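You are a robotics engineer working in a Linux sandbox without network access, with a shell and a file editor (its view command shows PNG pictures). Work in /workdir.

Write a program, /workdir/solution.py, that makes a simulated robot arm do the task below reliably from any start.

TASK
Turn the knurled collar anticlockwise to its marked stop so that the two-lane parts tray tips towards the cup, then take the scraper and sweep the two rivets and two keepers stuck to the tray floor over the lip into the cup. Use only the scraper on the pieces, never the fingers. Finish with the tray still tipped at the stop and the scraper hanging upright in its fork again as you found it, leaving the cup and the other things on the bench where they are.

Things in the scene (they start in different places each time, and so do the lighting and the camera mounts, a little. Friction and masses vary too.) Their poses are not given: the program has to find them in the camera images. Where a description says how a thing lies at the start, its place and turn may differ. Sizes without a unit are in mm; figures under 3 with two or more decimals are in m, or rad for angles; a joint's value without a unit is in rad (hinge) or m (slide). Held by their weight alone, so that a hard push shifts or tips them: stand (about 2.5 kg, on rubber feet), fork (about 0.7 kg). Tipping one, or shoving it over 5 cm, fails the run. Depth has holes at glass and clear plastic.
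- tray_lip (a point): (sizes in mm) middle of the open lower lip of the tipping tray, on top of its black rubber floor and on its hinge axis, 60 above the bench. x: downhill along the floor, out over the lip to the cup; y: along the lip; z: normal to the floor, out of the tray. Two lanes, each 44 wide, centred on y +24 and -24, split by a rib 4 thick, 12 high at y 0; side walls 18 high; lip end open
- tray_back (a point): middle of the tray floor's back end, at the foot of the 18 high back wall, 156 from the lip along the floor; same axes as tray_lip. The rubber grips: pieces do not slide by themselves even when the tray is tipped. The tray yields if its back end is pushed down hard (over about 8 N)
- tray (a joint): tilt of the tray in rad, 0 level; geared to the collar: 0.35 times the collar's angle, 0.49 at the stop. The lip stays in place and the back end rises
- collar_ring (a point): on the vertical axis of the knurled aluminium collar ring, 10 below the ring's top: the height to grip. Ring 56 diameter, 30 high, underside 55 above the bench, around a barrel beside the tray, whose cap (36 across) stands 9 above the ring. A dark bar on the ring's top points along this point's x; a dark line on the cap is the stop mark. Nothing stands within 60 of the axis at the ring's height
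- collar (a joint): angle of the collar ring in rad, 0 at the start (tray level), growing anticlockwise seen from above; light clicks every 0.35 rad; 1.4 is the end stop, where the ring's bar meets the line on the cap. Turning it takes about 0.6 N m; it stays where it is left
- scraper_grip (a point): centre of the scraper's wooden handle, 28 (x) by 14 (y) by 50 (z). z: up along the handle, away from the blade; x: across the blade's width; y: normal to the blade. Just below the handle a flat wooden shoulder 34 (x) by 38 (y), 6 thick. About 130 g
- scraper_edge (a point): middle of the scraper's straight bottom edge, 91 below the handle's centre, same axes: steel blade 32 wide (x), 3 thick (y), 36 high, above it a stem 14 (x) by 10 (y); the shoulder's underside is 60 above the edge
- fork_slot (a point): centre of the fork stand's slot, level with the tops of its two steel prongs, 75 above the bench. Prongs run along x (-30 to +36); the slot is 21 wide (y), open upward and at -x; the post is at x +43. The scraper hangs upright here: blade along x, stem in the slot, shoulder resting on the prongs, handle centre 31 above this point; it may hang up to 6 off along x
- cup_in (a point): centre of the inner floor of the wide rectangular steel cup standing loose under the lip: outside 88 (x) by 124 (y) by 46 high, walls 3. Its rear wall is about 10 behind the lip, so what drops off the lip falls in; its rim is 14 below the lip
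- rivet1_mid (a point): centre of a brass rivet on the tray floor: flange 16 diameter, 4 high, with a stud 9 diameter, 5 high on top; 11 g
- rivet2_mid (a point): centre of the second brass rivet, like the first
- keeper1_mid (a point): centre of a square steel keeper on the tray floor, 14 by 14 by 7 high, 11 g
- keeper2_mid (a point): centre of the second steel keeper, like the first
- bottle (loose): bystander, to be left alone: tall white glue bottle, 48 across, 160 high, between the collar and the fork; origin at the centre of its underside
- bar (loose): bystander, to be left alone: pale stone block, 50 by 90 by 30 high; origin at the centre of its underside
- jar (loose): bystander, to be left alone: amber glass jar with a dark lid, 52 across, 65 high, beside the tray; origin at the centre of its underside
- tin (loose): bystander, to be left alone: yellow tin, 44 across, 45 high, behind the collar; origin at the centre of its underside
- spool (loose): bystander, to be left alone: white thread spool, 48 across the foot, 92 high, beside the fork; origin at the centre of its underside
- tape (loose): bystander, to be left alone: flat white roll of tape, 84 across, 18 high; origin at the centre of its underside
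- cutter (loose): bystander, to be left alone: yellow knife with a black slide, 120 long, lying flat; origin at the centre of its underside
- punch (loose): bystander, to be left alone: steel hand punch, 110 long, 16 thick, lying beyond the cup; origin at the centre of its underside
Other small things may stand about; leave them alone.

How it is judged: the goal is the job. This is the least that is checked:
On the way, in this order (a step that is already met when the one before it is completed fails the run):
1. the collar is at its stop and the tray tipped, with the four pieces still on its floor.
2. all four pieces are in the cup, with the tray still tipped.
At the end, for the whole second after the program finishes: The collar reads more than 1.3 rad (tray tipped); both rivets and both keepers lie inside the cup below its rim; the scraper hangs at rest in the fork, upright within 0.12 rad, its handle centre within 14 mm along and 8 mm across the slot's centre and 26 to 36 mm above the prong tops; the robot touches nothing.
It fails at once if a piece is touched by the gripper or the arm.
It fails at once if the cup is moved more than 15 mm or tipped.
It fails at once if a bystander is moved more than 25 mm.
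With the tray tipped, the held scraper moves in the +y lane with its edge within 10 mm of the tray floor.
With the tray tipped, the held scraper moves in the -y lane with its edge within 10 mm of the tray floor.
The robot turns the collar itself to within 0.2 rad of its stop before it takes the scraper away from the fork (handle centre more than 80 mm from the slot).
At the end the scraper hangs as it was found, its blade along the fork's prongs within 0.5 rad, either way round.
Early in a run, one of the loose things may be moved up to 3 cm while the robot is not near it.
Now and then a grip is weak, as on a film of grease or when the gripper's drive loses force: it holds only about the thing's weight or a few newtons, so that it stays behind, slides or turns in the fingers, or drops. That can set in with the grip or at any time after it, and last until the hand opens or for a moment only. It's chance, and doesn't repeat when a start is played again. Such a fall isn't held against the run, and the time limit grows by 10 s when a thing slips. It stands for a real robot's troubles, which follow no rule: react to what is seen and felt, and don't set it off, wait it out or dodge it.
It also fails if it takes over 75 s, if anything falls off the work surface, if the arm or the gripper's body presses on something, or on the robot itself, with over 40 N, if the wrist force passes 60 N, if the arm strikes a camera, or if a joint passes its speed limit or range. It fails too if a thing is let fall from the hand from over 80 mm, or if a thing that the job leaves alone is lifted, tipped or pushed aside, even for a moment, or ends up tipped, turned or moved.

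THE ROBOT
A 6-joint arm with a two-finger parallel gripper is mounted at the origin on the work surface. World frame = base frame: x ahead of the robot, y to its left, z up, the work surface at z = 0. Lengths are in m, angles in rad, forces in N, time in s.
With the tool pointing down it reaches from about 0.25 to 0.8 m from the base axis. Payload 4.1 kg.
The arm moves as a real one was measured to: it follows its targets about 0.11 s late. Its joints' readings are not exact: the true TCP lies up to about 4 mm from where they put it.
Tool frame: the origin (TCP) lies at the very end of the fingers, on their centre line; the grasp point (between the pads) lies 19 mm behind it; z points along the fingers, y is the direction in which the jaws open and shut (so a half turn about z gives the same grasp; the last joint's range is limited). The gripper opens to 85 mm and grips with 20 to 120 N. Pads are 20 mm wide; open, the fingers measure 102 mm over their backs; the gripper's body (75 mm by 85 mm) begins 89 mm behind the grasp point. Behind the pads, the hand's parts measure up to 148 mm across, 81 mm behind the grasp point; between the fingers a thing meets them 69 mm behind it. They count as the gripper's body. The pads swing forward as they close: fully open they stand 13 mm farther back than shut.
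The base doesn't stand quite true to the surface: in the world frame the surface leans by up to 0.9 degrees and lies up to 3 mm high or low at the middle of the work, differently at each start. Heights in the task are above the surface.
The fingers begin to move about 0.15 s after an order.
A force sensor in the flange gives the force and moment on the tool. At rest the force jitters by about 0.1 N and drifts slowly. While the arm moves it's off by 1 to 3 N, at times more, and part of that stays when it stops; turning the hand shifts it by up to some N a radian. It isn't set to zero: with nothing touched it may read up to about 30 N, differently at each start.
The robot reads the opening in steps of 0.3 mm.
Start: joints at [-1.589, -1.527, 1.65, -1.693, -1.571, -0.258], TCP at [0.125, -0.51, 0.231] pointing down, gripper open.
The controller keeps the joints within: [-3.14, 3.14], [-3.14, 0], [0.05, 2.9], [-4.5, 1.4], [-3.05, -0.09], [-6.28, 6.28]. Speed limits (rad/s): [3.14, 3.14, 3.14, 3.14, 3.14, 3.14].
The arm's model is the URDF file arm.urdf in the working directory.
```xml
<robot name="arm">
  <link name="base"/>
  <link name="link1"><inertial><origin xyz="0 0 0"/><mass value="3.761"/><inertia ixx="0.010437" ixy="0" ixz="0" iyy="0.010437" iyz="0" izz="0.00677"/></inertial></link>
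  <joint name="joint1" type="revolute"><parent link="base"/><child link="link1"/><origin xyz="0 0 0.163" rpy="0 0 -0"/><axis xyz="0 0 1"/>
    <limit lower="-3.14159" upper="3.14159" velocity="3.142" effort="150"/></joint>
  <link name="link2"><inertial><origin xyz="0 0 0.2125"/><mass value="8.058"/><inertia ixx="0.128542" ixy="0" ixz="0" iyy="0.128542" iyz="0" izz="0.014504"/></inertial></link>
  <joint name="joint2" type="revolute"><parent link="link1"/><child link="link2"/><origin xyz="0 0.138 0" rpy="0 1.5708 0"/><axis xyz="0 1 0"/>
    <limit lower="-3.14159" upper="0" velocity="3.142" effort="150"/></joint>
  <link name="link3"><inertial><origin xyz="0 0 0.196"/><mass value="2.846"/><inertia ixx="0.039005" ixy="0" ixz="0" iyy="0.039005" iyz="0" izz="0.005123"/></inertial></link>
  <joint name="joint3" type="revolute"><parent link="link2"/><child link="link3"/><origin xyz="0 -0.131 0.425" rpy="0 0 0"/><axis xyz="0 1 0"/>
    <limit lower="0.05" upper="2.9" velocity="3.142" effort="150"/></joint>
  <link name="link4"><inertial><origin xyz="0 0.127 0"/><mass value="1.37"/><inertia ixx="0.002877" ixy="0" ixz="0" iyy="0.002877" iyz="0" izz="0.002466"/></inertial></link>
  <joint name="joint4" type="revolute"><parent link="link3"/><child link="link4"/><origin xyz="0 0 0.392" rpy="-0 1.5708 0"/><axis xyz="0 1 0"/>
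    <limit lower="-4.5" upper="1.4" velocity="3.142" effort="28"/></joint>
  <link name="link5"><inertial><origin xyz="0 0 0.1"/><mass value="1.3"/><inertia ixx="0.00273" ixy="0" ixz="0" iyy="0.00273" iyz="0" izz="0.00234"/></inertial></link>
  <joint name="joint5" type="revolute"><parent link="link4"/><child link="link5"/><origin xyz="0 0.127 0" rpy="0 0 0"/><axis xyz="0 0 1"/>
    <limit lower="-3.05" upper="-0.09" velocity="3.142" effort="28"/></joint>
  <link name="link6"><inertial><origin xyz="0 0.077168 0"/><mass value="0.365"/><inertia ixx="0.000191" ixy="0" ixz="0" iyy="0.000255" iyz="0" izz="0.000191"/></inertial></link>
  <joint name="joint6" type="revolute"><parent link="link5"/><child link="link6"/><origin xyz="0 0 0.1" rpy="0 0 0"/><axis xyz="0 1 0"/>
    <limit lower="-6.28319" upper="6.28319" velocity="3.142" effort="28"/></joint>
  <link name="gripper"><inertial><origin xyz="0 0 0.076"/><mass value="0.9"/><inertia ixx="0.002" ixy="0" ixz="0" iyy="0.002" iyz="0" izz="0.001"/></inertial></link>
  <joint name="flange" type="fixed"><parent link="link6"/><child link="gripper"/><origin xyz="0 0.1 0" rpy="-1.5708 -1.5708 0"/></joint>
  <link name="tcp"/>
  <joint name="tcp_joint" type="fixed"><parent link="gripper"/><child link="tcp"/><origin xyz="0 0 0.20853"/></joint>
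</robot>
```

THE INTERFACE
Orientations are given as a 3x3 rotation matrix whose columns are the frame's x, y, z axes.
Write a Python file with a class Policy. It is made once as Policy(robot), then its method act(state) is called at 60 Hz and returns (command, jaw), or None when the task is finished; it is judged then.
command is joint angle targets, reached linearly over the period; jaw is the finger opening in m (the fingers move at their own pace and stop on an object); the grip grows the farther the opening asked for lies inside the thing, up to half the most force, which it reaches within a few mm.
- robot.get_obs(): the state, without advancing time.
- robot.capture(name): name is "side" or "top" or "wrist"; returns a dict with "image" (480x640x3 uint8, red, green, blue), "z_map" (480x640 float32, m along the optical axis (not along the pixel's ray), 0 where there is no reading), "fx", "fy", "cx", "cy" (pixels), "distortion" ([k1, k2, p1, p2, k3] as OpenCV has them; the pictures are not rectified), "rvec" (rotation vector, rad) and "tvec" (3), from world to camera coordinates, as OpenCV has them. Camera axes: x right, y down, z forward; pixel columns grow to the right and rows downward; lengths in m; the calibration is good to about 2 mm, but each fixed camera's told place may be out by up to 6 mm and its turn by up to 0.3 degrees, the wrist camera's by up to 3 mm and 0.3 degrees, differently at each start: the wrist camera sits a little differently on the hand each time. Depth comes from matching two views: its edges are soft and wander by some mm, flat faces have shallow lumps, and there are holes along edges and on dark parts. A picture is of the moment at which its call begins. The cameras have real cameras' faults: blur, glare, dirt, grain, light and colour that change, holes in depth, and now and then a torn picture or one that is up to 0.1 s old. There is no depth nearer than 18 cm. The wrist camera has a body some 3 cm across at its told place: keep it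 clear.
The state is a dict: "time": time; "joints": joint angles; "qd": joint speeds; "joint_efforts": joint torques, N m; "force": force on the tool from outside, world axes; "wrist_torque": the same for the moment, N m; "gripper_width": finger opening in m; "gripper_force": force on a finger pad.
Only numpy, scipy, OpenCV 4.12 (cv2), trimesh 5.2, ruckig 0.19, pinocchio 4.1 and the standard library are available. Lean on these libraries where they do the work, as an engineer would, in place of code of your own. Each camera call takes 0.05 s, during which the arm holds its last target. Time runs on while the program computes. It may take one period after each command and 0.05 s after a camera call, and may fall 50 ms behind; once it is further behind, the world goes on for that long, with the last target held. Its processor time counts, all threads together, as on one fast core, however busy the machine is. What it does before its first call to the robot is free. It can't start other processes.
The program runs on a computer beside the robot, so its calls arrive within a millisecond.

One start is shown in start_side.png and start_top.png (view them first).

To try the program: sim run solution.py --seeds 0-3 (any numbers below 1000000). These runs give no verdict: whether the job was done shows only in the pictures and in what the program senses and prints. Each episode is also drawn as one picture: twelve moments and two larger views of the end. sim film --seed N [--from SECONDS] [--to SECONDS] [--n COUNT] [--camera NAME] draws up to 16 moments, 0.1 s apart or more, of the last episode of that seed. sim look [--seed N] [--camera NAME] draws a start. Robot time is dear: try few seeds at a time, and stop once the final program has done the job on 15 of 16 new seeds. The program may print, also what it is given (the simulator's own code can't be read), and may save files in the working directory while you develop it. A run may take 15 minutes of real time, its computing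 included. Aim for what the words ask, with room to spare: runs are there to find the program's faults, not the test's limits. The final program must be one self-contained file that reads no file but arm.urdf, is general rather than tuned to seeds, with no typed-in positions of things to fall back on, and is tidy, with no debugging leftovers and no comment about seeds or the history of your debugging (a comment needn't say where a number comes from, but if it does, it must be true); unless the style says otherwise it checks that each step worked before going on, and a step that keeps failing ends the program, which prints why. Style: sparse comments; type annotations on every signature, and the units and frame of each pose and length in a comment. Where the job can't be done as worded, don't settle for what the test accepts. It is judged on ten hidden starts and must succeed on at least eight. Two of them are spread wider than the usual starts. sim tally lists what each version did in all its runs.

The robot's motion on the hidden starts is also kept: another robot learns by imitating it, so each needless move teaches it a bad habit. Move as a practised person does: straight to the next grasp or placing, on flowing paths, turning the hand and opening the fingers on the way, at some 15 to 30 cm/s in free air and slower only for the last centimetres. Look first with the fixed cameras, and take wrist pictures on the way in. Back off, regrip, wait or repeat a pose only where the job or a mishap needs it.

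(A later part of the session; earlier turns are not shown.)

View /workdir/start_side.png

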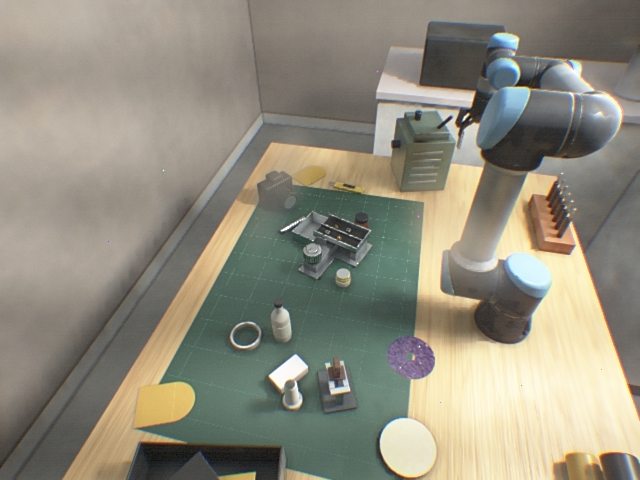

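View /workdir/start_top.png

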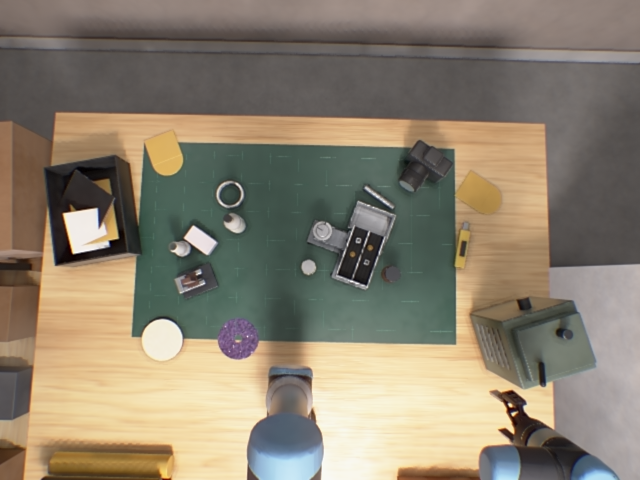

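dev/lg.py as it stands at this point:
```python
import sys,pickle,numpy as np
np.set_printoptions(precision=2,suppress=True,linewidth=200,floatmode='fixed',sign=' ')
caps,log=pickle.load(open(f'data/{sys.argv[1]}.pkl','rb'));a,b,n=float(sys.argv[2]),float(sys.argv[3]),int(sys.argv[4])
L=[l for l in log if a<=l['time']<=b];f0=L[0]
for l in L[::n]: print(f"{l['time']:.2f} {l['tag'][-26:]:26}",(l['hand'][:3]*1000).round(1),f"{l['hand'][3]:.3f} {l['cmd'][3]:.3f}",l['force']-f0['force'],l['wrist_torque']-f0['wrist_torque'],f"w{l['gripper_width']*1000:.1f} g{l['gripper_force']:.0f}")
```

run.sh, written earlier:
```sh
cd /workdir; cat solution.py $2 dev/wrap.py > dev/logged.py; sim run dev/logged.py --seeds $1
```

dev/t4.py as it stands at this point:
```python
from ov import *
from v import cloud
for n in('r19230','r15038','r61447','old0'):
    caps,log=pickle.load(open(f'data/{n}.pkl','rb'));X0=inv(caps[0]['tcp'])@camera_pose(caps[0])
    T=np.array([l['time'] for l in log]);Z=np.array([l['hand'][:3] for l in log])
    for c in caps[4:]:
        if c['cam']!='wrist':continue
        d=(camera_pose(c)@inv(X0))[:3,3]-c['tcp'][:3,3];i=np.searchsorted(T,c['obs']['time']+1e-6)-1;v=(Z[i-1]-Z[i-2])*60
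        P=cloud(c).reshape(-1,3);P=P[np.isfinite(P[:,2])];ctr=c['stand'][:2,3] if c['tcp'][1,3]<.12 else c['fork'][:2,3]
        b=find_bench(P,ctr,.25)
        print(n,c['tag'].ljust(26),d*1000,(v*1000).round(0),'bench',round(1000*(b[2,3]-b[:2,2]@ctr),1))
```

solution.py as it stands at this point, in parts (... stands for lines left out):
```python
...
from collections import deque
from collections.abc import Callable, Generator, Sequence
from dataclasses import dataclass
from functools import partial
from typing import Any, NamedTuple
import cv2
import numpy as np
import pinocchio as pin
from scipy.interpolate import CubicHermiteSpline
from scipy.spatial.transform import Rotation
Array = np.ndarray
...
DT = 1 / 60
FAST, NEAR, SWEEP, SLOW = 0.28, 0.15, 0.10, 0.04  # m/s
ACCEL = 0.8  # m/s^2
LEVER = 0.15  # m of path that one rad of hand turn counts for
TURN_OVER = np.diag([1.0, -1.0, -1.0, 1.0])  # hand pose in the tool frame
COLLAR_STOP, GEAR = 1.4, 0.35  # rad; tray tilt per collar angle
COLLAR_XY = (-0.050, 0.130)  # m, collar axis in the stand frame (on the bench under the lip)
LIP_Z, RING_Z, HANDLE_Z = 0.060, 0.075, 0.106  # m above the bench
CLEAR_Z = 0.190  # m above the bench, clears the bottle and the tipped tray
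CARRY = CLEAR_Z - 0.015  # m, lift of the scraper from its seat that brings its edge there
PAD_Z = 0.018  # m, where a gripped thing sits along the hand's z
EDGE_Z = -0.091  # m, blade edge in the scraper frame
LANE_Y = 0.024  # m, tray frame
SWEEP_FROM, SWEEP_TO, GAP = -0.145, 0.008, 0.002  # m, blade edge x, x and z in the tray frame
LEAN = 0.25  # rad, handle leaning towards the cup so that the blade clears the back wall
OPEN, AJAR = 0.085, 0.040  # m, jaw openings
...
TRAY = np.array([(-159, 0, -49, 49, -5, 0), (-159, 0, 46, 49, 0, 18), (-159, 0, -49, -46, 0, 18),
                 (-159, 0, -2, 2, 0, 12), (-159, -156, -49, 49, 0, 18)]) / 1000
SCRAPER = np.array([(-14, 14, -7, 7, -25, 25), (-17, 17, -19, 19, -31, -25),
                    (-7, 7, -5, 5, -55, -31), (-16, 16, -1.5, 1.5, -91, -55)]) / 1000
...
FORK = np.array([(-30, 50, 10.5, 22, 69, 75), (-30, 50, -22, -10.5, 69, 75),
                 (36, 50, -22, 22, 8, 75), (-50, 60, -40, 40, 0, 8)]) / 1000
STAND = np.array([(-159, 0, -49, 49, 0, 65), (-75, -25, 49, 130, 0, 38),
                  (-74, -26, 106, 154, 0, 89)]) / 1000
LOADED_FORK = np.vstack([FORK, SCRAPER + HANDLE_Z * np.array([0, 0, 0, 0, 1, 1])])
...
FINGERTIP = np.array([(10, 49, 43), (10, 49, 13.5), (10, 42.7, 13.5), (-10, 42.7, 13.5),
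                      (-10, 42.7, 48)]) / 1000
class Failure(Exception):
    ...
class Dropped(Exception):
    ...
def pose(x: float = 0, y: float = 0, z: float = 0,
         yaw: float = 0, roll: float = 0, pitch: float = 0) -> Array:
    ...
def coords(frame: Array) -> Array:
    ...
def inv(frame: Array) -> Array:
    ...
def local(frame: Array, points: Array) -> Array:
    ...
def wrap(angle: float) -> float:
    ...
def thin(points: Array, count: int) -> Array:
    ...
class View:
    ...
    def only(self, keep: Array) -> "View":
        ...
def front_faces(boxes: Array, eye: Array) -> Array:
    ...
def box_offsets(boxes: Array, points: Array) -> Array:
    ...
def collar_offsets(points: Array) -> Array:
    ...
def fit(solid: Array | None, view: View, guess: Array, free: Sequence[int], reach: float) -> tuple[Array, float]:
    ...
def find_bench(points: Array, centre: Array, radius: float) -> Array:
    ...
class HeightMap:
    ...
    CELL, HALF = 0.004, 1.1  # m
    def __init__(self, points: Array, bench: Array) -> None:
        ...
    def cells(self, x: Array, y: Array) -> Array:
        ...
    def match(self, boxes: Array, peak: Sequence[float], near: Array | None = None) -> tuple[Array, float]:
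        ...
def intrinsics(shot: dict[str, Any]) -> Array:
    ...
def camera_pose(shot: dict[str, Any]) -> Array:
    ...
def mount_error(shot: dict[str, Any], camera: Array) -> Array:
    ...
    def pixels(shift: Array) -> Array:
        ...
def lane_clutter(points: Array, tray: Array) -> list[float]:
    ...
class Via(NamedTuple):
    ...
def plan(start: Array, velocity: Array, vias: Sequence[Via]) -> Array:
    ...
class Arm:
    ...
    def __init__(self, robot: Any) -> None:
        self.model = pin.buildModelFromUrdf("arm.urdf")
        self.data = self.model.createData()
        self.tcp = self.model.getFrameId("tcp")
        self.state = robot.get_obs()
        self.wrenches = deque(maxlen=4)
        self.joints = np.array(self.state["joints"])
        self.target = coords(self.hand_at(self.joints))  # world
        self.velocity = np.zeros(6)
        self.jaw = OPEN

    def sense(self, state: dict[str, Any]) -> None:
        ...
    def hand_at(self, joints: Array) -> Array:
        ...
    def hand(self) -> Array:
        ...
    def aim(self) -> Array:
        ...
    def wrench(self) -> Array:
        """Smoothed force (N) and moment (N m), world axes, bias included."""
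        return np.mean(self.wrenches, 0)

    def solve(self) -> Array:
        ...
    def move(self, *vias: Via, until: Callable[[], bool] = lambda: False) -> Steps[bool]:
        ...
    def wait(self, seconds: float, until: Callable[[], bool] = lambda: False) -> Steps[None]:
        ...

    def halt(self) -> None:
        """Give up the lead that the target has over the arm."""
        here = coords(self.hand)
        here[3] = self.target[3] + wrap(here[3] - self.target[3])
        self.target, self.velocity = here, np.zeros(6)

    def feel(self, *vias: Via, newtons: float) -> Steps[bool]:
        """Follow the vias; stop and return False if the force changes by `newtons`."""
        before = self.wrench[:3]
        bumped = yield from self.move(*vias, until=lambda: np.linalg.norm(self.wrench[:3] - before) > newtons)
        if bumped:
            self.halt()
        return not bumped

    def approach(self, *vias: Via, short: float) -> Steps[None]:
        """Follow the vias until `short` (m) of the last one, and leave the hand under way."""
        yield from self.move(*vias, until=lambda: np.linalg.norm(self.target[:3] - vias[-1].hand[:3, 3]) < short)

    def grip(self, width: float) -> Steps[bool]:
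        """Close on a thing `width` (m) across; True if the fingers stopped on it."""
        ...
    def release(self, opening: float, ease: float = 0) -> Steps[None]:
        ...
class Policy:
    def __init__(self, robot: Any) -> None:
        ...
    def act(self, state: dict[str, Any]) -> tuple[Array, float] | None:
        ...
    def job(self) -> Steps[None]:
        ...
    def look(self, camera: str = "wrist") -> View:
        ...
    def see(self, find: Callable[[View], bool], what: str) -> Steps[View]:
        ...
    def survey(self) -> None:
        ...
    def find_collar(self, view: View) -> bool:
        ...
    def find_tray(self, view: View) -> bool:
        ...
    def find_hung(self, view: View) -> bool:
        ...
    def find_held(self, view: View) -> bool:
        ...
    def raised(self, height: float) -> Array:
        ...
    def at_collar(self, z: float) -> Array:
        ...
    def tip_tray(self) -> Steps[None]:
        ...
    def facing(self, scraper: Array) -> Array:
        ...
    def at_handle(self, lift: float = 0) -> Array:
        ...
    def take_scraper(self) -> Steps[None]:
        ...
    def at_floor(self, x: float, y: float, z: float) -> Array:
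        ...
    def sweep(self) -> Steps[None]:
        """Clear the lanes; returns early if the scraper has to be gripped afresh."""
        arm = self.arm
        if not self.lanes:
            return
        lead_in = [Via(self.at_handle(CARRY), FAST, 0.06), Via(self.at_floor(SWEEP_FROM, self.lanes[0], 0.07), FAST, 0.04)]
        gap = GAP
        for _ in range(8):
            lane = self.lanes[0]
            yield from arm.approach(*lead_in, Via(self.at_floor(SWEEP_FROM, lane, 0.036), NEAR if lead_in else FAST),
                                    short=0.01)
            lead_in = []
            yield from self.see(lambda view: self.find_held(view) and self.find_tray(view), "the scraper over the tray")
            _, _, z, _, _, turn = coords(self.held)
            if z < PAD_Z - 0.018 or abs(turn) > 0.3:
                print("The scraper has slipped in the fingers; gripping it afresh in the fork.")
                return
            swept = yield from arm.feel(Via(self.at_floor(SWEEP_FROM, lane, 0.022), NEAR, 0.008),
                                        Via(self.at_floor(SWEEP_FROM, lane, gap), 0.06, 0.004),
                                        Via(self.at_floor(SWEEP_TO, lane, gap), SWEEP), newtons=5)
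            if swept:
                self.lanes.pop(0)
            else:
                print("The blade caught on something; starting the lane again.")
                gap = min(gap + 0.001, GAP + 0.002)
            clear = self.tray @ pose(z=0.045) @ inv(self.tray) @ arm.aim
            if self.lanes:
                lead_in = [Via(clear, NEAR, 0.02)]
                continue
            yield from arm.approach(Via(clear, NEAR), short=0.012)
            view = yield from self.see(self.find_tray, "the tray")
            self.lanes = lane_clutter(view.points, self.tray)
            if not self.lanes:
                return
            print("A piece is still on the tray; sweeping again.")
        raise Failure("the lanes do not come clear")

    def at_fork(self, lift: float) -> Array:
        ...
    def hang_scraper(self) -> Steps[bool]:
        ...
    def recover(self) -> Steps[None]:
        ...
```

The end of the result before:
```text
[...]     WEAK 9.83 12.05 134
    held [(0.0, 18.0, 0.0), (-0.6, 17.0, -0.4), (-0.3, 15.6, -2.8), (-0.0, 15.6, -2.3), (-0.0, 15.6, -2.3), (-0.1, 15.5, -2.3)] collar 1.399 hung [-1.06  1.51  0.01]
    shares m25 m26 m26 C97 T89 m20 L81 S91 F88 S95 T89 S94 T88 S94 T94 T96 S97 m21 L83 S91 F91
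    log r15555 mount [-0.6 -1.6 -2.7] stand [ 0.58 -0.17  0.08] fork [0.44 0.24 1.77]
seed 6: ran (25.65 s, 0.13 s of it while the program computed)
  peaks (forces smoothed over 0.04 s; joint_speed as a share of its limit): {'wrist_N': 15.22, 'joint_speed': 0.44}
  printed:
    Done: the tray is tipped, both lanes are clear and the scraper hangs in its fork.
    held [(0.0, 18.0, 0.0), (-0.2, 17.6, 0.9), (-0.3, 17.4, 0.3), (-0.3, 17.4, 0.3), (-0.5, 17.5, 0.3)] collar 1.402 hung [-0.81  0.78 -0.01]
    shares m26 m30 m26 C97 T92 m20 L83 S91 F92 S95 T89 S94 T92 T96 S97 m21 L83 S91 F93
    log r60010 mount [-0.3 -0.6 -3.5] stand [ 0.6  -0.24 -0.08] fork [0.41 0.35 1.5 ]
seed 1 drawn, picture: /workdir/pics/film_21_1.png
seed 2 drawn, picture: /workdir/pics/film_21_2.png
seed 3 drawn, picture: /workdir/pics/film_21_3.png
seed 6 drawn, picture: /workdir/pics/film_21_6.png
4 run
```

```bash
cd /workdir; python dev/lg.py r15555 9.6 15.5 4 | cut -c1-170; cat > dev/sum.py <<'E'
import sys,pickle,cv2,numpy as np
rows=[]
for n in sys.argv[1:]:
    caps,log=pickle.load(open(f'data/{n}.pkl','rb'));W=[c for c in caps if c['cam']=='wrist']
    sw=[c for c in W if c['tag'].startswith('sweep')] or W
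    r=[cv2.resize(c['image'][y:y+260,x:x+w,::-1],None,fx=.9,fy=.9,interpolation=cv2.INTER_AREA) for c,y,x,w in((sw[0],100,0,420),(sw[min(1,len(sw)-1)],60,0,420),(sw[-1],60,160,480),(W[-1],130,220,240))]
    r=np.hstack(r);cv2.putText(r,n,(5,18),0,.6,(0,0,255),2);rows.append(r)
cv2.imwrite('pics/s.png',np.vstack(rows))
E
python dev/sum.py r89164 r83490 r15555 r60010
```

View /workdir/pics/s.png

```text
9.60 take_scraper/grip/wait     [ 435.80  236.50   84.30] -1.322 -1.322 [ 0.00  0.00  0.00] [ 0.00  0.00  0.00] w11.9 g60
9.67 sweep/approach/move        [ 435.80  236.50   84.30] -1.322 -1.322 [ 0.64  0.30 -0.20] [ 0.04 -0.10 -0.01] w11.9 g60
9.73 sweep/approach/move        [ 435.50  236.40   84.70] -1.322 -1.322 [ 0.92  0.08 -5.52] [ 0.04 -0.20 -0.01] w11.9 g59
9.80 sweep/approach/move        [ 435.20  236.40   87.50] -1.322 -1.322 [ 0.69  0.50 -5.97] [ 0.05 -0.20 -0.01] w11.9 g59
9.87 sweep/approach/move        [ 435.10  236.40   93.60] -1.322 -1.322 [ 0.91  0.58 -6.26] [ 0.06 -0.23 -0.01] w13.3 g23
9.93 sweep/approach/move        [ 435.00  236.40  103.20] -1.322 -1.322 [ 0.29 -0.33 -5.77] [ 0.04 -0.22 -0.00] w13.3 g20
10.00 sweep/approach/move        [ 434.90  236.40  116.40] -1.322 -1.322 [ 0.88  0.17 -7.41] [ 0.06 -0.21 -0.01] w13.3 g20
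10.07 sweep/approach/move        [ 434.80  236.50  132.70] -1.322 -1.322 [ 1.25  1.42 -6.21] [ 0.05 -0.21 -0.00] w13.3 g20
10.13 sweep/approach/move        [ 434.70  236.50  150.80] -1.322 -1.322 [ 0.29  0.60 -5.28] [ 0.05 -0.22 -0.02] w13.3 g20
10.20 sweep/approach/move        [ 434.50  236.50  169.30] -1.322 -1.322 [ 0.46  0.59 -4.99] [ 0.05 -0.21 -0.01] w13.3 g20
10.27 sweep/approach/move        [ 434.20  236.50  188.00] -1.322 -1.323 [ 1.73 -0.32 -4.90] [ 0.09 -0.20 -0.01] w13.3 g20
10.33 sweep/approach/move        [ 434.10  235.50  206.60] -1.322 -1.326 [-0.02  0.24 -4.86] [ 0.20 -0.17 -0.00] w13.3 g20
10.40 sweep/approach/move        [ 434.50  231.70  223.90] -1.324 -1.330 [ 0.47  2.29 -4.77] [ 0.24 -0.19 -0.00] w13.3 g20
10.47 sweep/approach/move        [ 435.40  224.40  238.00] -1.326 -1.335 [ 0.07  1.72 -4.70] [ 0.24 -0.18 -0.00] w13.3 g20
10.53 sweep/approach/move        [ 437.10  213.40  248.30] -1.331 -1.342 [ 0.43  2.09 -3.53] [ 0.27 -0.19 -0.00] w13.3 g20
10.60 sweep/approach/move        [ 439.40  198.50  254.80] -1.336 -1.349 [ 0.53  0.90 -3.97] [ 0.19 -0.22 -0.01] w13.3 g20
10.67 sweep/approach/move        [ 442.20  181.20  257.50] -1.343 -1.357 [ 0.30  0.76 -5.01] [ 0.11 -0.27 -0.01] w13.3 g20
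10.73 sweep/approach/move        [ 445.10  163.20  258.20] -1.351 -1.364 [ 1.94  1.08 -5.90] [ 0.08 -0.29  0.00] w13.3 g20
10.80 sweep/approach/move        [ 448.10  145.00  258.30] -1.358 -1.371 [ 0.19  1.18 -5.08] [ 0.08 -0.32  0.00] w13.3 g20
10.87 sweep/approach/move        [ 451.10  126.70  258.20] -1.365 -1.378 [ 0.55  0.62 -5.67] [ 0.08 -0.34 -0.01] w13.3 g20
10.93 sweep/approach/move        [ 454.10  108.40  258.10] -1.372 -1.385 [ 0.97  0.38 -4.46] [ 0.08 -0.38 -0.01] w13.3 g20
11.00 sweep/approach/move        [ 457.10   90.10  258.00] -1.380 -1.393 [ 1.97  0.37 -5.44] [ 0.09 -0.38  0.00] w13.3 g20
11.07 sweep/approach/move        [ 460.10   71.70  257.90] -1.387 -1.400 [ 1.12  1.35 -5.82] [ 0.10 -0.41  0.01] w13.3 g20
11.13 sweep/approach/move        [ 463.20   53.40  257.80] -1.394 -1.407 [ 1.24  0.89 -5.94] [ 0.09 -0.43 -0.01] w13.3 g20
11.20 sweep/approach/move        [ 466.20   35.10  257.70] -1.401 -1.414 [ 1.32  1.86 -4.85] [ 0.10 -0.46 -0.01] w13.3 g20
11.27 sweep/approach/move        [ 469.20   16.80  257.60] -1.408 -1.421 [ 0.37  0.72 -5.84] [ 0.09 -0.47 -0.01] w13.3 g20
11.33 sweep/approach/move        [472.20  -1.50 257.50] -1.416 -1.429 [ 0.31  0.86 -4.89] [ 0.10 -0.51 -0.01] w13.3 g20
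11.40 sweep/approach/move        [475.20 -19.80 257.40] -1.423 -1.436 [ 1.02  1.20 -6.42] [ 0.10 -0.53 -0.01] w13.3 g20
11.47 sweep/approach/move        [478.20 -38.10 257.30] -1.430 -1.443 [-0.11  0.60 -5.41] [ 0.10 -0.55 -0.00] w13.3 g20
11.53 sweep/approach/move        [481.30 -56.40 257.20] -1.437 -1.450 [ 0.14  1.37 -4.89] [ 0.11 -0.58 -0.01] w13.3 g20
11.60 sweep/approach/move        [484.30 -74.70 257.10] -1.444 -1.457 [ 1.16  0.57 -5.33] [ 0.10 -0.59 -0.01] w13.3 g20
11.67 sweep/approach/move        [487.30 -93.00 257.00] -1.452 -1.465 [ 1.36  0.39 -5.65] [ 0.11 -0.62  0.01] w13.3 g20
11.73 sweep/approach/move        [ 490.30 -111.40  256.90] -1.459 -1.472 [ 1.56  1.27 -6.00] [ 0.10 -0.63  0.00] w13.3 g20
11.80 sweep/approach/move        [ 493.30 -129.70  256.80] -1.466 -1.479 [ 0.08  1.08 -6.00] [ 0.11 -0.66 -0.01] w13.3 g20
11.87 sweep/approach/move        [ 496.30 -147.90  256.60] -1.473 -1.485 [ 2.80  0.82 -5.76] [ 0.05 -0.73  0.01] w13.3 g20
11.93 sweep/approach/move        [ 498.50 -164.90  255.20] -1.480 -1.489 [ 3.33 -0.08 -4.08] [-0.07 -0.78  0.03] w13.3 g20
12.00 sweep/approach/move        [ 498.80 -178.70  251.30] -1.485 -1.491 [ 2.21 -0.05 -4.81] [-0.10 -0.81  0.04] w13.3 g20
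12.12 sweep/feel/move            [ 494.70 -192.50  239.40] -1.491 -1.492 [ 0.78 -1.50 -6.71] [-0.37 -0.74  0.10] w11.6 g62
12.18 sweep/feel/move            [ 492.70 -195.30  234.70] -1.492 -1.491 [ 1.25 -0.18 -3.78] [ 0.05 -0.80 -0.00] w11.6 g66
12.25 sweep/feel/move            [ 489.60 -197.20  228.70] -1.492 -1.488 [ 1.64 -0.00 -3.60] [ 0.03 -0.82  0.01] w11.6 g66
12.32 sweep/feel/move            [ 485.00 -197.90  221.70] -1.490 -1.486 [ 0.99  0.14 -5.28] [ 0.04 -0.77  0.01] w11.6 g66
12.38 sweep/feel/move            [ 480.50 -197.70  215.50] -1.488 -1.486 [ 0.77  0.71 -5.26] [ 0.08 -0.70 -0.00] w11.6 g66
12.45 sweep/feel/move            [ 477.30 -197.60  210.50] -1.487 -1.486 [ 1.30  0.11 -5.52] [ 0.09 -0.71  0.00] w11.6 g66
12.52 sweep/feel/move            [ 475.00 -197.70  206.50] -1.486 -1.486 [ 1.17 -0.10 -4.89] [ 0.07 -0.73 -0.00] w11.6 g66
12.58 sweep/feel/move            [ 473.20 -197.80  202.80] -1.486 -1.486 [ 1.02  0.35 -5.33] [ 0.07 -0.69 -0.01] w11.6 g66
12.65 sweep/feel/move            [ 472.70 -197.70  199.10] -1.486 -1.486 [ 0.04 -0.20 -4.94] [ 0.10 -0.58 -0.00] w11.6 g66
12.72 sweep/feel/move            [ 475.30 -197.50  195.80] -1.486 -1.486 [ 0.13  0.85 -4.74] [ 0.07 -0.64  0.00] w11.6 g66
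12.78 sweep/feel/move            [ 480.10 -197.20  192.80] -1.486 -1.486 [ 0.30  0.24 -4.94] [ 0.07 -0.71 -0.02] w11.6 g66
12.85 sweep/feel/move            [ 485.70 -196.70  189.70] -1.486 -1.486 [ 0.51 -0.16 -5.45] [ 0.09 -0.73 -0.00] w11.6 g66
12.92 sweep/feel/move            [ 491.50 -196.20  186.60] -1.486 -1.486 [ 1.87  0.50 -4.86] [ 0.09 -0.71 -0.01] w11.6 g66
12.98 sweep/feel/move            [ 497.40 -195.70  183.60] -1.486 -1.486 [ 1.15  0.44 -4.45] [ 0.09 -0.68 -0.00] w11.6 g66
13.05 sweep/feel/move            [ 503.30 -195.20  180.50] -1.486 -1.486 [ 0.88  0.10 -4.22] [ 0.08 -0.68 -0.01] w11.6 g66
13.12 sweep/feel/move            [ 509.20 -194.70  177.50] -1.486 -1.486 [ 0.33 -0.15 -3.96] [ 0.07 -0.64 -0.01] w11.6 g66
13.18 sweep/feel/move            [ 515.10 -194.20  174.50] -1.486 -1.486 [ 0.69  0.22 -3.95] [ 0.08 -0.64 -0.00] w11.6 g66
13.25 sweep/feel/move            [ 521.00 -193.70  171.40] -1.486 -1.486 [ 0.18 -0.23 -3.61] [ 0.08 -0.59 -0.01] w11.6 g66
13.32 sweep/feel/move            [ 526.90 -193.20  168.40] -1.486 -1.486 [ 0.05 -0.59 -2.43] [ 0.07 -0.58  0.01] w11.6 g66
13.38 sweep/feel/move            [ 532.80 -192.70  165.40] -1.486 -1.486 [ 1.01 -0.47 -2.09] [ 0.09 -0.55  0.01] w11.6 g66
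13.45 sweep/feel/move            [ 538.70 -192.20  162.30] -1.486 -1.486 [ 0.77  0.03 -2.37] [ 0.09 -0.53 -0.01] w11.6 g66
13.52 sweep/feel/move            [ 544.70 -191.70  159.30] -1.486 -1.486 [ 0.66 -0.26 -2.85] [ 0.09 -0.50 -0.01] w11.6 g66
13.58 sweep/feel/move            [ 550.60 -191.20  156.30] -1.486 -1.486 [ 0.17 -0.11 -3.23] [ 0.08 -0.45 -0.01] w11.6 g66
13.65 sweep/feel/move            [ 556.50 -190.70  153.20] -1.486 -1.486 [ 1.31  0.22 -1.86] [ 0.09 -0.45 -0.01] w11.6 g66
13.72 sweep/feel/move            [ 562.40 -190.20  150.20] -1.486 -1.486 [ 0.16 -0.21 -1.52] [ 0.10 -0.44 -0.01] w11.6 g66
13.78 sweep/feel/move            [ 568.30 -189.70  147.20] -1.486 -1.486 [ 0.48 -0.60  0.05] [ 0.07 -0.40 -0.01] w11.6 g66
13.85 sweep/approach/move        [ 573.30 -189.30  144.70] -1.486 -1.486 [ 5.72 -0.09  2.81] [ 0.06 -0.78 -0.00] w11.6 g67
13.92 sweep/approach/move        [ 571.90 -189.30  145.80] -1.486 -1.486 [ 0.37  0.28 -5.89] [ 0.08 -0.65 -0.00] w11.6 g66
13.98 sweep/approach/move        [ 571.90 -189.20  149.10] -1.486 -1.486 [-0.39  0.39 -6.22] [ 0.07 -0.66 -0.00] w11.6 g66
14.05 sweep/approach/move        [ 574.30 -189.10  154.90] -1.486 -1.486 [-0.95  0.73 -5.73] [ 0.08 -0.70 -0.00] w11.6 g66
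14.12 sweep/approach/move        [ 578.20 -188.90  162.70] -1.486 -1.486 [-0.19  0.47 -5.92] [ 0.08 -0.75 -0.01] w11.6 g66
14.18 sweep/approach/move        [ 581.80 -188.60  171.40] -1.486 -1.486 [ 1.63  0.29 -5.55] [ 0.10 -0.89 -0.00] w11.6 g66
14.25 sweep/approach/move        [ 582.60 -188.70  180.00] -1.486 -1.486 [ 2.08  0.32 -5.67] [ 0.09 -0.95  0.01] w11.6 g66
14.32 sweep/approach/move        [ 579.00 -189.00  187.20] -1.486 -1.486 [ 2.66  0.39 -4.73] [ 0.10 -0.91 -0.02] w11.6 g66
14.38 sweep/approach/move        [ 571.90 -189.60  192.50] -1.486 -1.486 [ 1.84  0.49 -4.47] [ 0.09 -0.80 -0.00] w11.6 g66
14.45 sweep/approach/move        [ 563.10 -190.30  196.80] -1.486 -1.486 [ 1.27  0.88 -5.60] [ 0.08 -0.76 -0.01] w11.6 g66
14.52 sweep/approach/move        [ 554.00 -191.10  200.70] -1.486 -1.486 [ 1.16  0.56 -5.19] [ 0.09 -0.75 -0.00] w11.6 g66
14.58 sweep/approach/move        [ 544.80 -191.90  204.40] -1.486 -1.486 [ 1.66 -0.31 -5.05] [ 0.08 -0.75 -0.00] w11.6 g66
14.65 sweep/approach/move        [ 535.50 -192.60  208.10] -1.486 -1.486 [ 1.67 -0.59 -5.15] [ 0.09 -0.74 -0.01] w11.6 g66
14.72 sweep/approach/move        [ 526.20 -193.40  211.80] -1.486 -1.486 [ 0.55  0.24 -4.94] [ 0.08 -0.75 -0.01] w11.6 g66
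14.78 sweep/approach/move        [ 517.00 -194.20  215.50] -1.486 -1.486 [ 1.40 -0.21 -5.57] [ 0.08 -0.75  0.00] w11.6 g66
14.85 sweep/feel/move            [ 507.70 -195.00  219.10] -1.486 -1.486 [ 0.57 -0.75 -4.80] [ 0.07 -0.74 -0.01] w11.6 g66
14.97 sweep/feel/move            [ 495.60 -196.00  224.10] -1.486 -1.486 [ 1.39  0.80 -5.41] [ 0.09 -0.82  0.00] w11.6 g66
15.03 sweep/feel/move            [ 489.90 -196.50  225.40] -1.486 -1.485 [ 0.84 -0.07 -5.28] [ 0.10 -0.69 -0.00] w11.6 g66
15.10 sweep/feel/move            [ 484.80 -196.90  224.70] -1.485 -1.484 [ 0.69  0.20 -3.11] [ 0.08 -0.59 -0.01] w11.6 g66
15.17 sweep/feel/move            [ 481.60 -197.20  220.50] -1.484 -1.483 [ 1.55  0.57 -3.19] [ 0.01 -0.71  0.00] w11.6 g66
15.23 sweep/feel/move            [ 478.90 -197.40  214.80] -1.484 -1.483 [ 0.19 -0.52 -5.43] [-0.01 -0.75 -0.00] w11.6 g66
15.30 sweep/feel/move            [ 476.70 -197.50  210.10] -1.484 -1.483 [ 0.94 -0.45 -5.15] [ 0.02 -0.76  0.00] w11.6 g66
15.37 sweep/feel/move            [ 474.80 -197.70  206.30] -1.483 -1.483 [ 1.69  0.33 -4.61] [ 0.02 -0.73 -0.01] w11.6 g66
15.43 sweep/feel/move            [ 473.60 -197.70  202.50] -1.483 -1.483 [ 0.27 -0.03 -4.92] [ 0.01 -0.61 -0.01] w11.6 g66
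15.50 sweep/feel/move            [ 475.20 -197.50  199.10] -1.483 -1.483 [ 0.59  0.39 -4.95] [ 0.02 -0.64 -0.01] w11.6 g66
```

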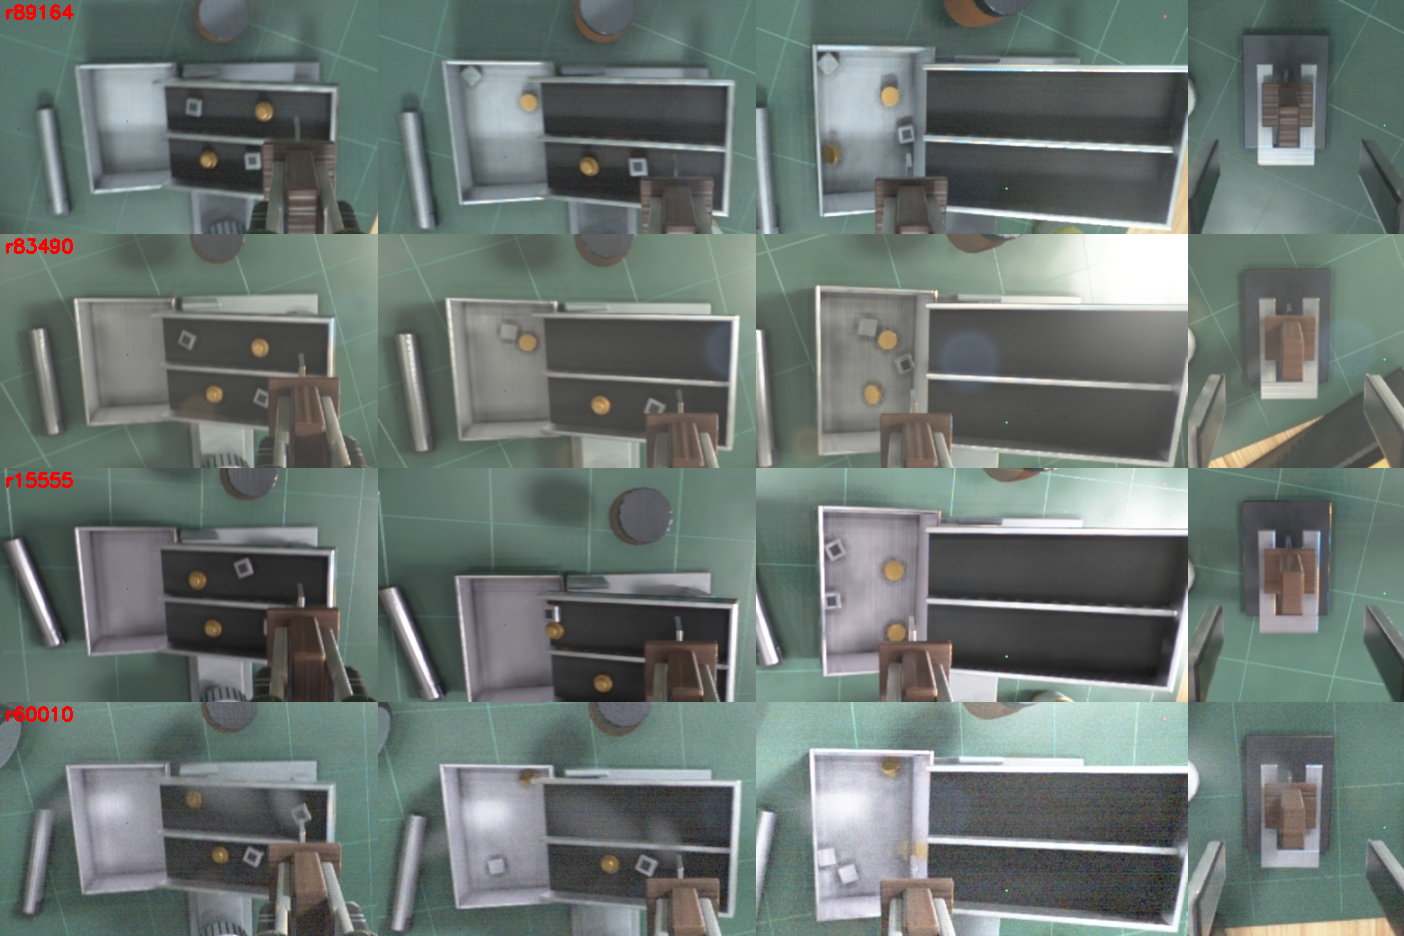

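```bash
cd /workdir; cat > dev/p3.py <<'E'
s=open('solution.py').read()
a=s.index('    def feel(self');b=s.index('    def approach(self')
s=s[:a]+'''    def feel(self, *vias: Via, newtons: float, ride: Array | None = None) -> Steps[bool]:
        """Follow the vias; stop and return False if the force changes by `newtons`.

        Pressed lightly along `ride` (unit vector, world), the hand gives way by up to 3 mm.
        """
        before, give = np.mean(self.wrenches, 0)[:3], 0.0
        for target in plan(self.target, self.velocity, vias):
            force = self.wrench[:3] - before
            if np.linalg.norm(force) > newtons:
                self.halt()
                return False
            if ride is not None:
                give = min(give + 0.003 * DT * max(force @ ride - 2, 0), 0.003)
                target[:3] += give * ride
            self.velocity, self.target = (target - self.target) / DT, target
            yield
        self.velocity = np.zeros(6)
        return True

'''+s[b:]
s=s.replace("deque(maxlen=4)","deque(maxlen=20)").replace("return np.mean(self.wrenches, 0)\n","return np.mean(list(self.wrenches)[-4:], 0)\n")
s=s.replace("SWEEP), newtons=5)","SWEEP),\n                                        newtons=7, ride=self.tray[:3, 2])")
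s=s.replace("        gap = GAP\n","").replace("                gap = min(gap + 0.001, GAP + 0.002)\n","").replace("lane, gap)","lane, GAP)")
open('solution.py','w').write(s)
E
python dev/p3.py; bash dev/run.sh 7-18 | grep -v 'drawn\|Done\|printed'
```

```text
seed 7: ran (25.34 s, 0.12 s of it while the program computed)
  peaks (forces smoothed over 0.04 s; joint_speed as a share of its limit): {'wrist_N': 15.1, 'joint_speed': 0.44}
    held [(0.0, 18.0, 0.0), (0.1, 17.0, 1.0), (0.0, 16.9, 0.7), (0.0, 16.9, 0.7), (-0.2, 16.8, 0.1)] collar 1.4 hung [-1.19 -1.25 -0.07]
    shares m23 m30 m26 C97 T90 m21 L82 S84 F88 S96 T89 S95 T93 T95 S96 m21 L79 S83 F89
    log r65092 mount [-0.6 -2.4 -2.6] stand [ 0.56 -0.18 -0.19] fork [0.4  0.39 1.61]
seed 8: ran (24.14 s, 0.11 s of it while the program computed)
  peaks (forces smoothed over 0.04 s; joint_speed as a share of its limit): {'wrist_N': 14.05, 'joint_speed': 0.44}
    held [(0.0, 18.0, 0.0), (-0.4, 17.0, 0.5), (-0.4, 17.0, 0.6), (-0.4, 17.0, 0.6), (-0.6, 17.0, 0.2)] collar 1.402 hung [-0.92  1.74 -0.02]
    shares m28 m31 m27 C97 T97 m18 L78 S86 F87 S95 T95 S94 T95 T96 S96 m20 L81 S88 F90
    log r18674 mount [-0.1 -2.4 -3. ] stand [ 0.62 -0.12  0.23] fork [0.56 0.33 1.52]
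seed 9: ran (28.49 s, 0.16 s of it while the program computed)
  peaks (forces smoothed over 0.04 s; joint_speed as a share of its limit): {'wrist_N': 17.6, 'joint_speed': 0.44}
    The scraper slipped out of the fingers.
    WEAK 10.14 10.46 20
    held [(0.0, 18.0, 0.0), (0.0, 18.0, 0.0), (0.0, 18.0, 0.0), (-1.4, 17.6, 0.1), (-1.3, 17.7, 0.6), (-1.3, 17.7, 0.6), (-1.4, 17.5, -0.3)] collar 1.399 hung [-1.92  0.54  0.  ]
    shares m27 m28 m27 C97 T91 m20 L82 S94 F91 m18 L76 S90 F90 m20 L75 S90 F88 S96 T88 S95 T94 T96 S95 m23 L86 S93 F93
    log r33644 mount [-0.6 -0.2 -1.8] stand [ 0.49 -0.27  0.23] fork [0.49 0.33 1.16]
seed 10: ran (27.61 s, 0.14 s of it while the program computed)
  peaks (forces smoothed over 0.04 s; joint_speed as a share of its limit): {'wrist_N': 17.1, 'joint_speed': 0.44}
    The collar is at 1.14 rad, short of its stop; gripping again.
    held [(0.0, 0.0, 0.0), (0.0, 0.0, 0.0), (0.0, 18.0, 0.0), (-0.4, 17.0, 0.2), (-0.5, 17.0, -0.1), (-0.5, 17.0, -0.1), (-0.4, 16.9, 0.0)] collar 1.402 hung [-1.39  0.15 -0.06]
    shares m27 m30 m27 C98 T91 m27 C97 T96 m20 L77 S89 F89 S95 T93 S95 T96 T97 S97 m21 L80 S84 F90
    log r81241 mount [ 1.3 -3.3  0.2] stand [ 0.59 -0.12 -0.25] fork [0.46 0.33 1.73]
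seed 11: ran (26.85 s, 0.08 s of it while the program computed)
  peaks (forces smoothed over 0.04 s; joint_speed as a share of its limit): {'wrist_N': 12.34, 'joint_speed': 0.44}
    WEAK 11.08 24.38 787
    held [(0.0, 18.0, 0.0), (-0.7, 17.5, 0.8), (-0.8, 17.5, 0.9), (-0.8, 17.5, 0.9), (-0.8, 17.5, 0.7)] collar 1.398 hung [-1.01 -1.52  0.03]
    shares m24 m31 m27 C97 T95 m20 L84 S92 F93 S95 T95 S96 T95 T97 S97 m23 L85 S91 F94
    log r30980 mount [ 1.7 -0.5 -0.6] stand [ 0.64 -0.22 -0.34] fork [0.39 0.45 1.19]
seed 12: ran (23.87 s, 0.05 s of it while the program computed)
  peaks (forces smoothed over 0.04 s; joint_speed as a share of its limit): {'wrist_N': 15.88, 'joint_speed': 0.44}
    WEAK 11.9 21.4 559
    held [(0.0, 18.0, 0.0), (-0.5, 17.5, 0.7), (-0.8, 17.5, 0.6), (-0.8, 17.5, 0.6), (-0.7, 17.4, 0.2)] collar 1.397 hung [-0.43 -1.31 -0.06]
    shares m26 m29 m27 C97 T95 m21 L82 S91 F92 S95 T95 S95 T94 T95 S97 m22 L83 S89 F91
    log r07849 mount [-1.4 -1.6 -3. ] stand [ 0.65  0.03 -0.23] fork [0.58 0.39 1.28]
seed 13: ran (28.27 s, 0.18 s of it while the program computed)
  peaks (forces smoothed over 0.04 s; joint_speed as a share of its limit): {'wrist_N': 13.14, 'joint_speed': 0.44}
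    The collar is at 1.10 rad, short of its stop; gripping again.
    held [(0.0, 0.0, 0.0), (0.0, 0.0, 0.0), (0.0, 18.0, 0.0), (-1.2, 17.6, 0.6), (-1.1, 17.6, 1.1), (-1.1, 17.6, 1.1), (-1.1, 17.5, 0.9)] collar 1.4 hung [-1.24  1.18 -0.02]
    shares m26 m27 m27 C97 T90 m27 C98 T90 m21 L83 S93 F90 S95 T89 S94 T92 T96 S96 m22 L84 S94 F94
    log r11405 mount [-0.3  0.3 -2.2] stand [ 0.62 -0.17 -0.16] fork [0.35 0.28 1.18]
seed 14: ran (24.57 s, 0.12 s of it while the program computed)
  peaks (forces smoothed over 0.04 s; joint_speed as a share of its limit): {'wrist_N': 16.34, 'joint_speed': 0.47}
    held [(0.0, 18.0, 0.0), (-0.7, 17.6, 0.2), (-0.8, 17.5, 0.1), (-0.8, 17.5, 0.1), (-0.6, 17.4, -0.2)] collar 1.399 hung [-0.16  0.33  0.03]
    shares m25 m29 m27 C97 T89 m19 L84 S93 F90 S95 T87 S95 T93 T96 S96 m21 L84 S93 F92
    log r08645 mount [ 0.8 -0.8 -1.6] stand [ 0.59 -0.15  0.29] fork [0.34 0.28 1.09]
seed 15: ran (24.99 s, 0.09 s of it while the program computed)
  peaks (forces smoothed over 0.04 s; joint_speed as a share of its limit): {'wrist_N': 17.92, 'joint_speed': 0.44}
    held [(0.0, 18.0, 0.0), (0.1, 17.3, 0.6), (0.1, 17.3, 0.7), (0.1, 17.3, 0.7), (0.0, 17.2, 0.2)] collar 1.399 hung [-0.38  0.57 -0.05]
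    shares m24 m31 m26 C97 T95 m19 L77 S89 F92 S95 T95 S95 T95 T96 S96 m23 L83 S91 F93
    log r91465 mount [-0.6 -4.  -3. ] stand [ 0.56 -0.2  -0.33] fork [0.35 0.31 1.86]
seed 16: ran (41.42 s, 0.17 s of it while the program computed)
  peaks (forces smoothed over 0.04 s; joint_speed as a share of its limit): {'wrist_N': 13.8, 'joint_speed': 0.44}
    The blade caught on something; starting the lane again.
    A piece is still on the tray; sweeping again.
    The blade caught on something; starting the lane again.
    A piece is still on the tray; sweeping again.
    A piece is still on the tray; sweeping again.
    The tray has sunk; turning the collar back to its stop.
    held [(0.0, 18.0, 0.0), (-0.3, 17.4, 1.1), (-1.6, 16.2, -8.0), (-0.5, 17.5, 1.0), (-0.5, 17.5, 1.0), (-0.3, 17.4, 1.1), (-1.2, 16.5, -5.7), (-1.2, 16.5, -5.7), (-0.4, 17.3, 0.7), (-0.4, 17.3, 0.7), (-0.3, 17.4, 1.0), (-0.3, 17.4, 1.0), (-0.5, 17.4, 0.6), (-0.5, 17.4, 0.6), (-0.5, 17.4, 0.6)] collar 1.4 hung [-0.11  0.41  0.02]
    shares m25 m29 m26 C97 T92 m19 L81 S93 F89 S95 T88 S80 T89 S95 T91 T94 S95 T92 S83 T94 T93 S94 T90 T91 S95 T91 T95 S97 m23 L82 S89 F93 m27 C98 T96
    log r43957 mount [ 1.3 -1.8 -2.6] stand [ 0.63 -0.11 -0.3 ] fork [0.37 0.29 1.38]
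seed 17: ran (23.63 s, 0.07 s of it while the program computed)
  peaks (forces smoothed over 0.04 s; joint_speed as a share of its limit): {'wrist_N': 14.79, 'joint_speed': 0.44}
    held [(0.0, 18.0, 0.0), (0.7, 16.8, 1.3), (0.5, 16.8, 0.6), (0.5, 16.8, 0.6), (0.5, 16.8, 0.4)] collar 1.402 hung [-1.03  3.18  0.03]
    shares m25 m29 m26 C97 T95 m19 L77 S84 F89 S96 T95 S95 T95 T96 S97 m21 L78 S86 F88
    log r04393 mount [-2.2 -1.9 -3.2] stand [ 0.58 -0.17 -0.08] fork [0.4  0.21 1.93]
seed 18: ran (23.85 s, 0.12 s of it while the program computed)
  peaks (forces smoothed over 0.04 s; joint_speed as a share of its limit): {'wrist_N': 13.72, 'joint_speed': 0.44}
    held [(0.0, 18.0, 0.0), (0.3, 17.2, 1.3), (0.1, 17.1, 1.3), (0.1, 17.1, 1.3), (-0.0, 17.1, 0.8)] collar 1.398 hung [-0.13  1.71  0.03]
    shares m25 m31 m27 C97 T96 m21 L81 S87 F90 S96 T94 S95 T95 T96 S96 m22 L82 S89 F91
    log r29125 mount [ 1.3 -1.1 -3. ] stand [ 0.62 -0.21  0.19] fork [0.54 0.24 2.05]
12 run
```

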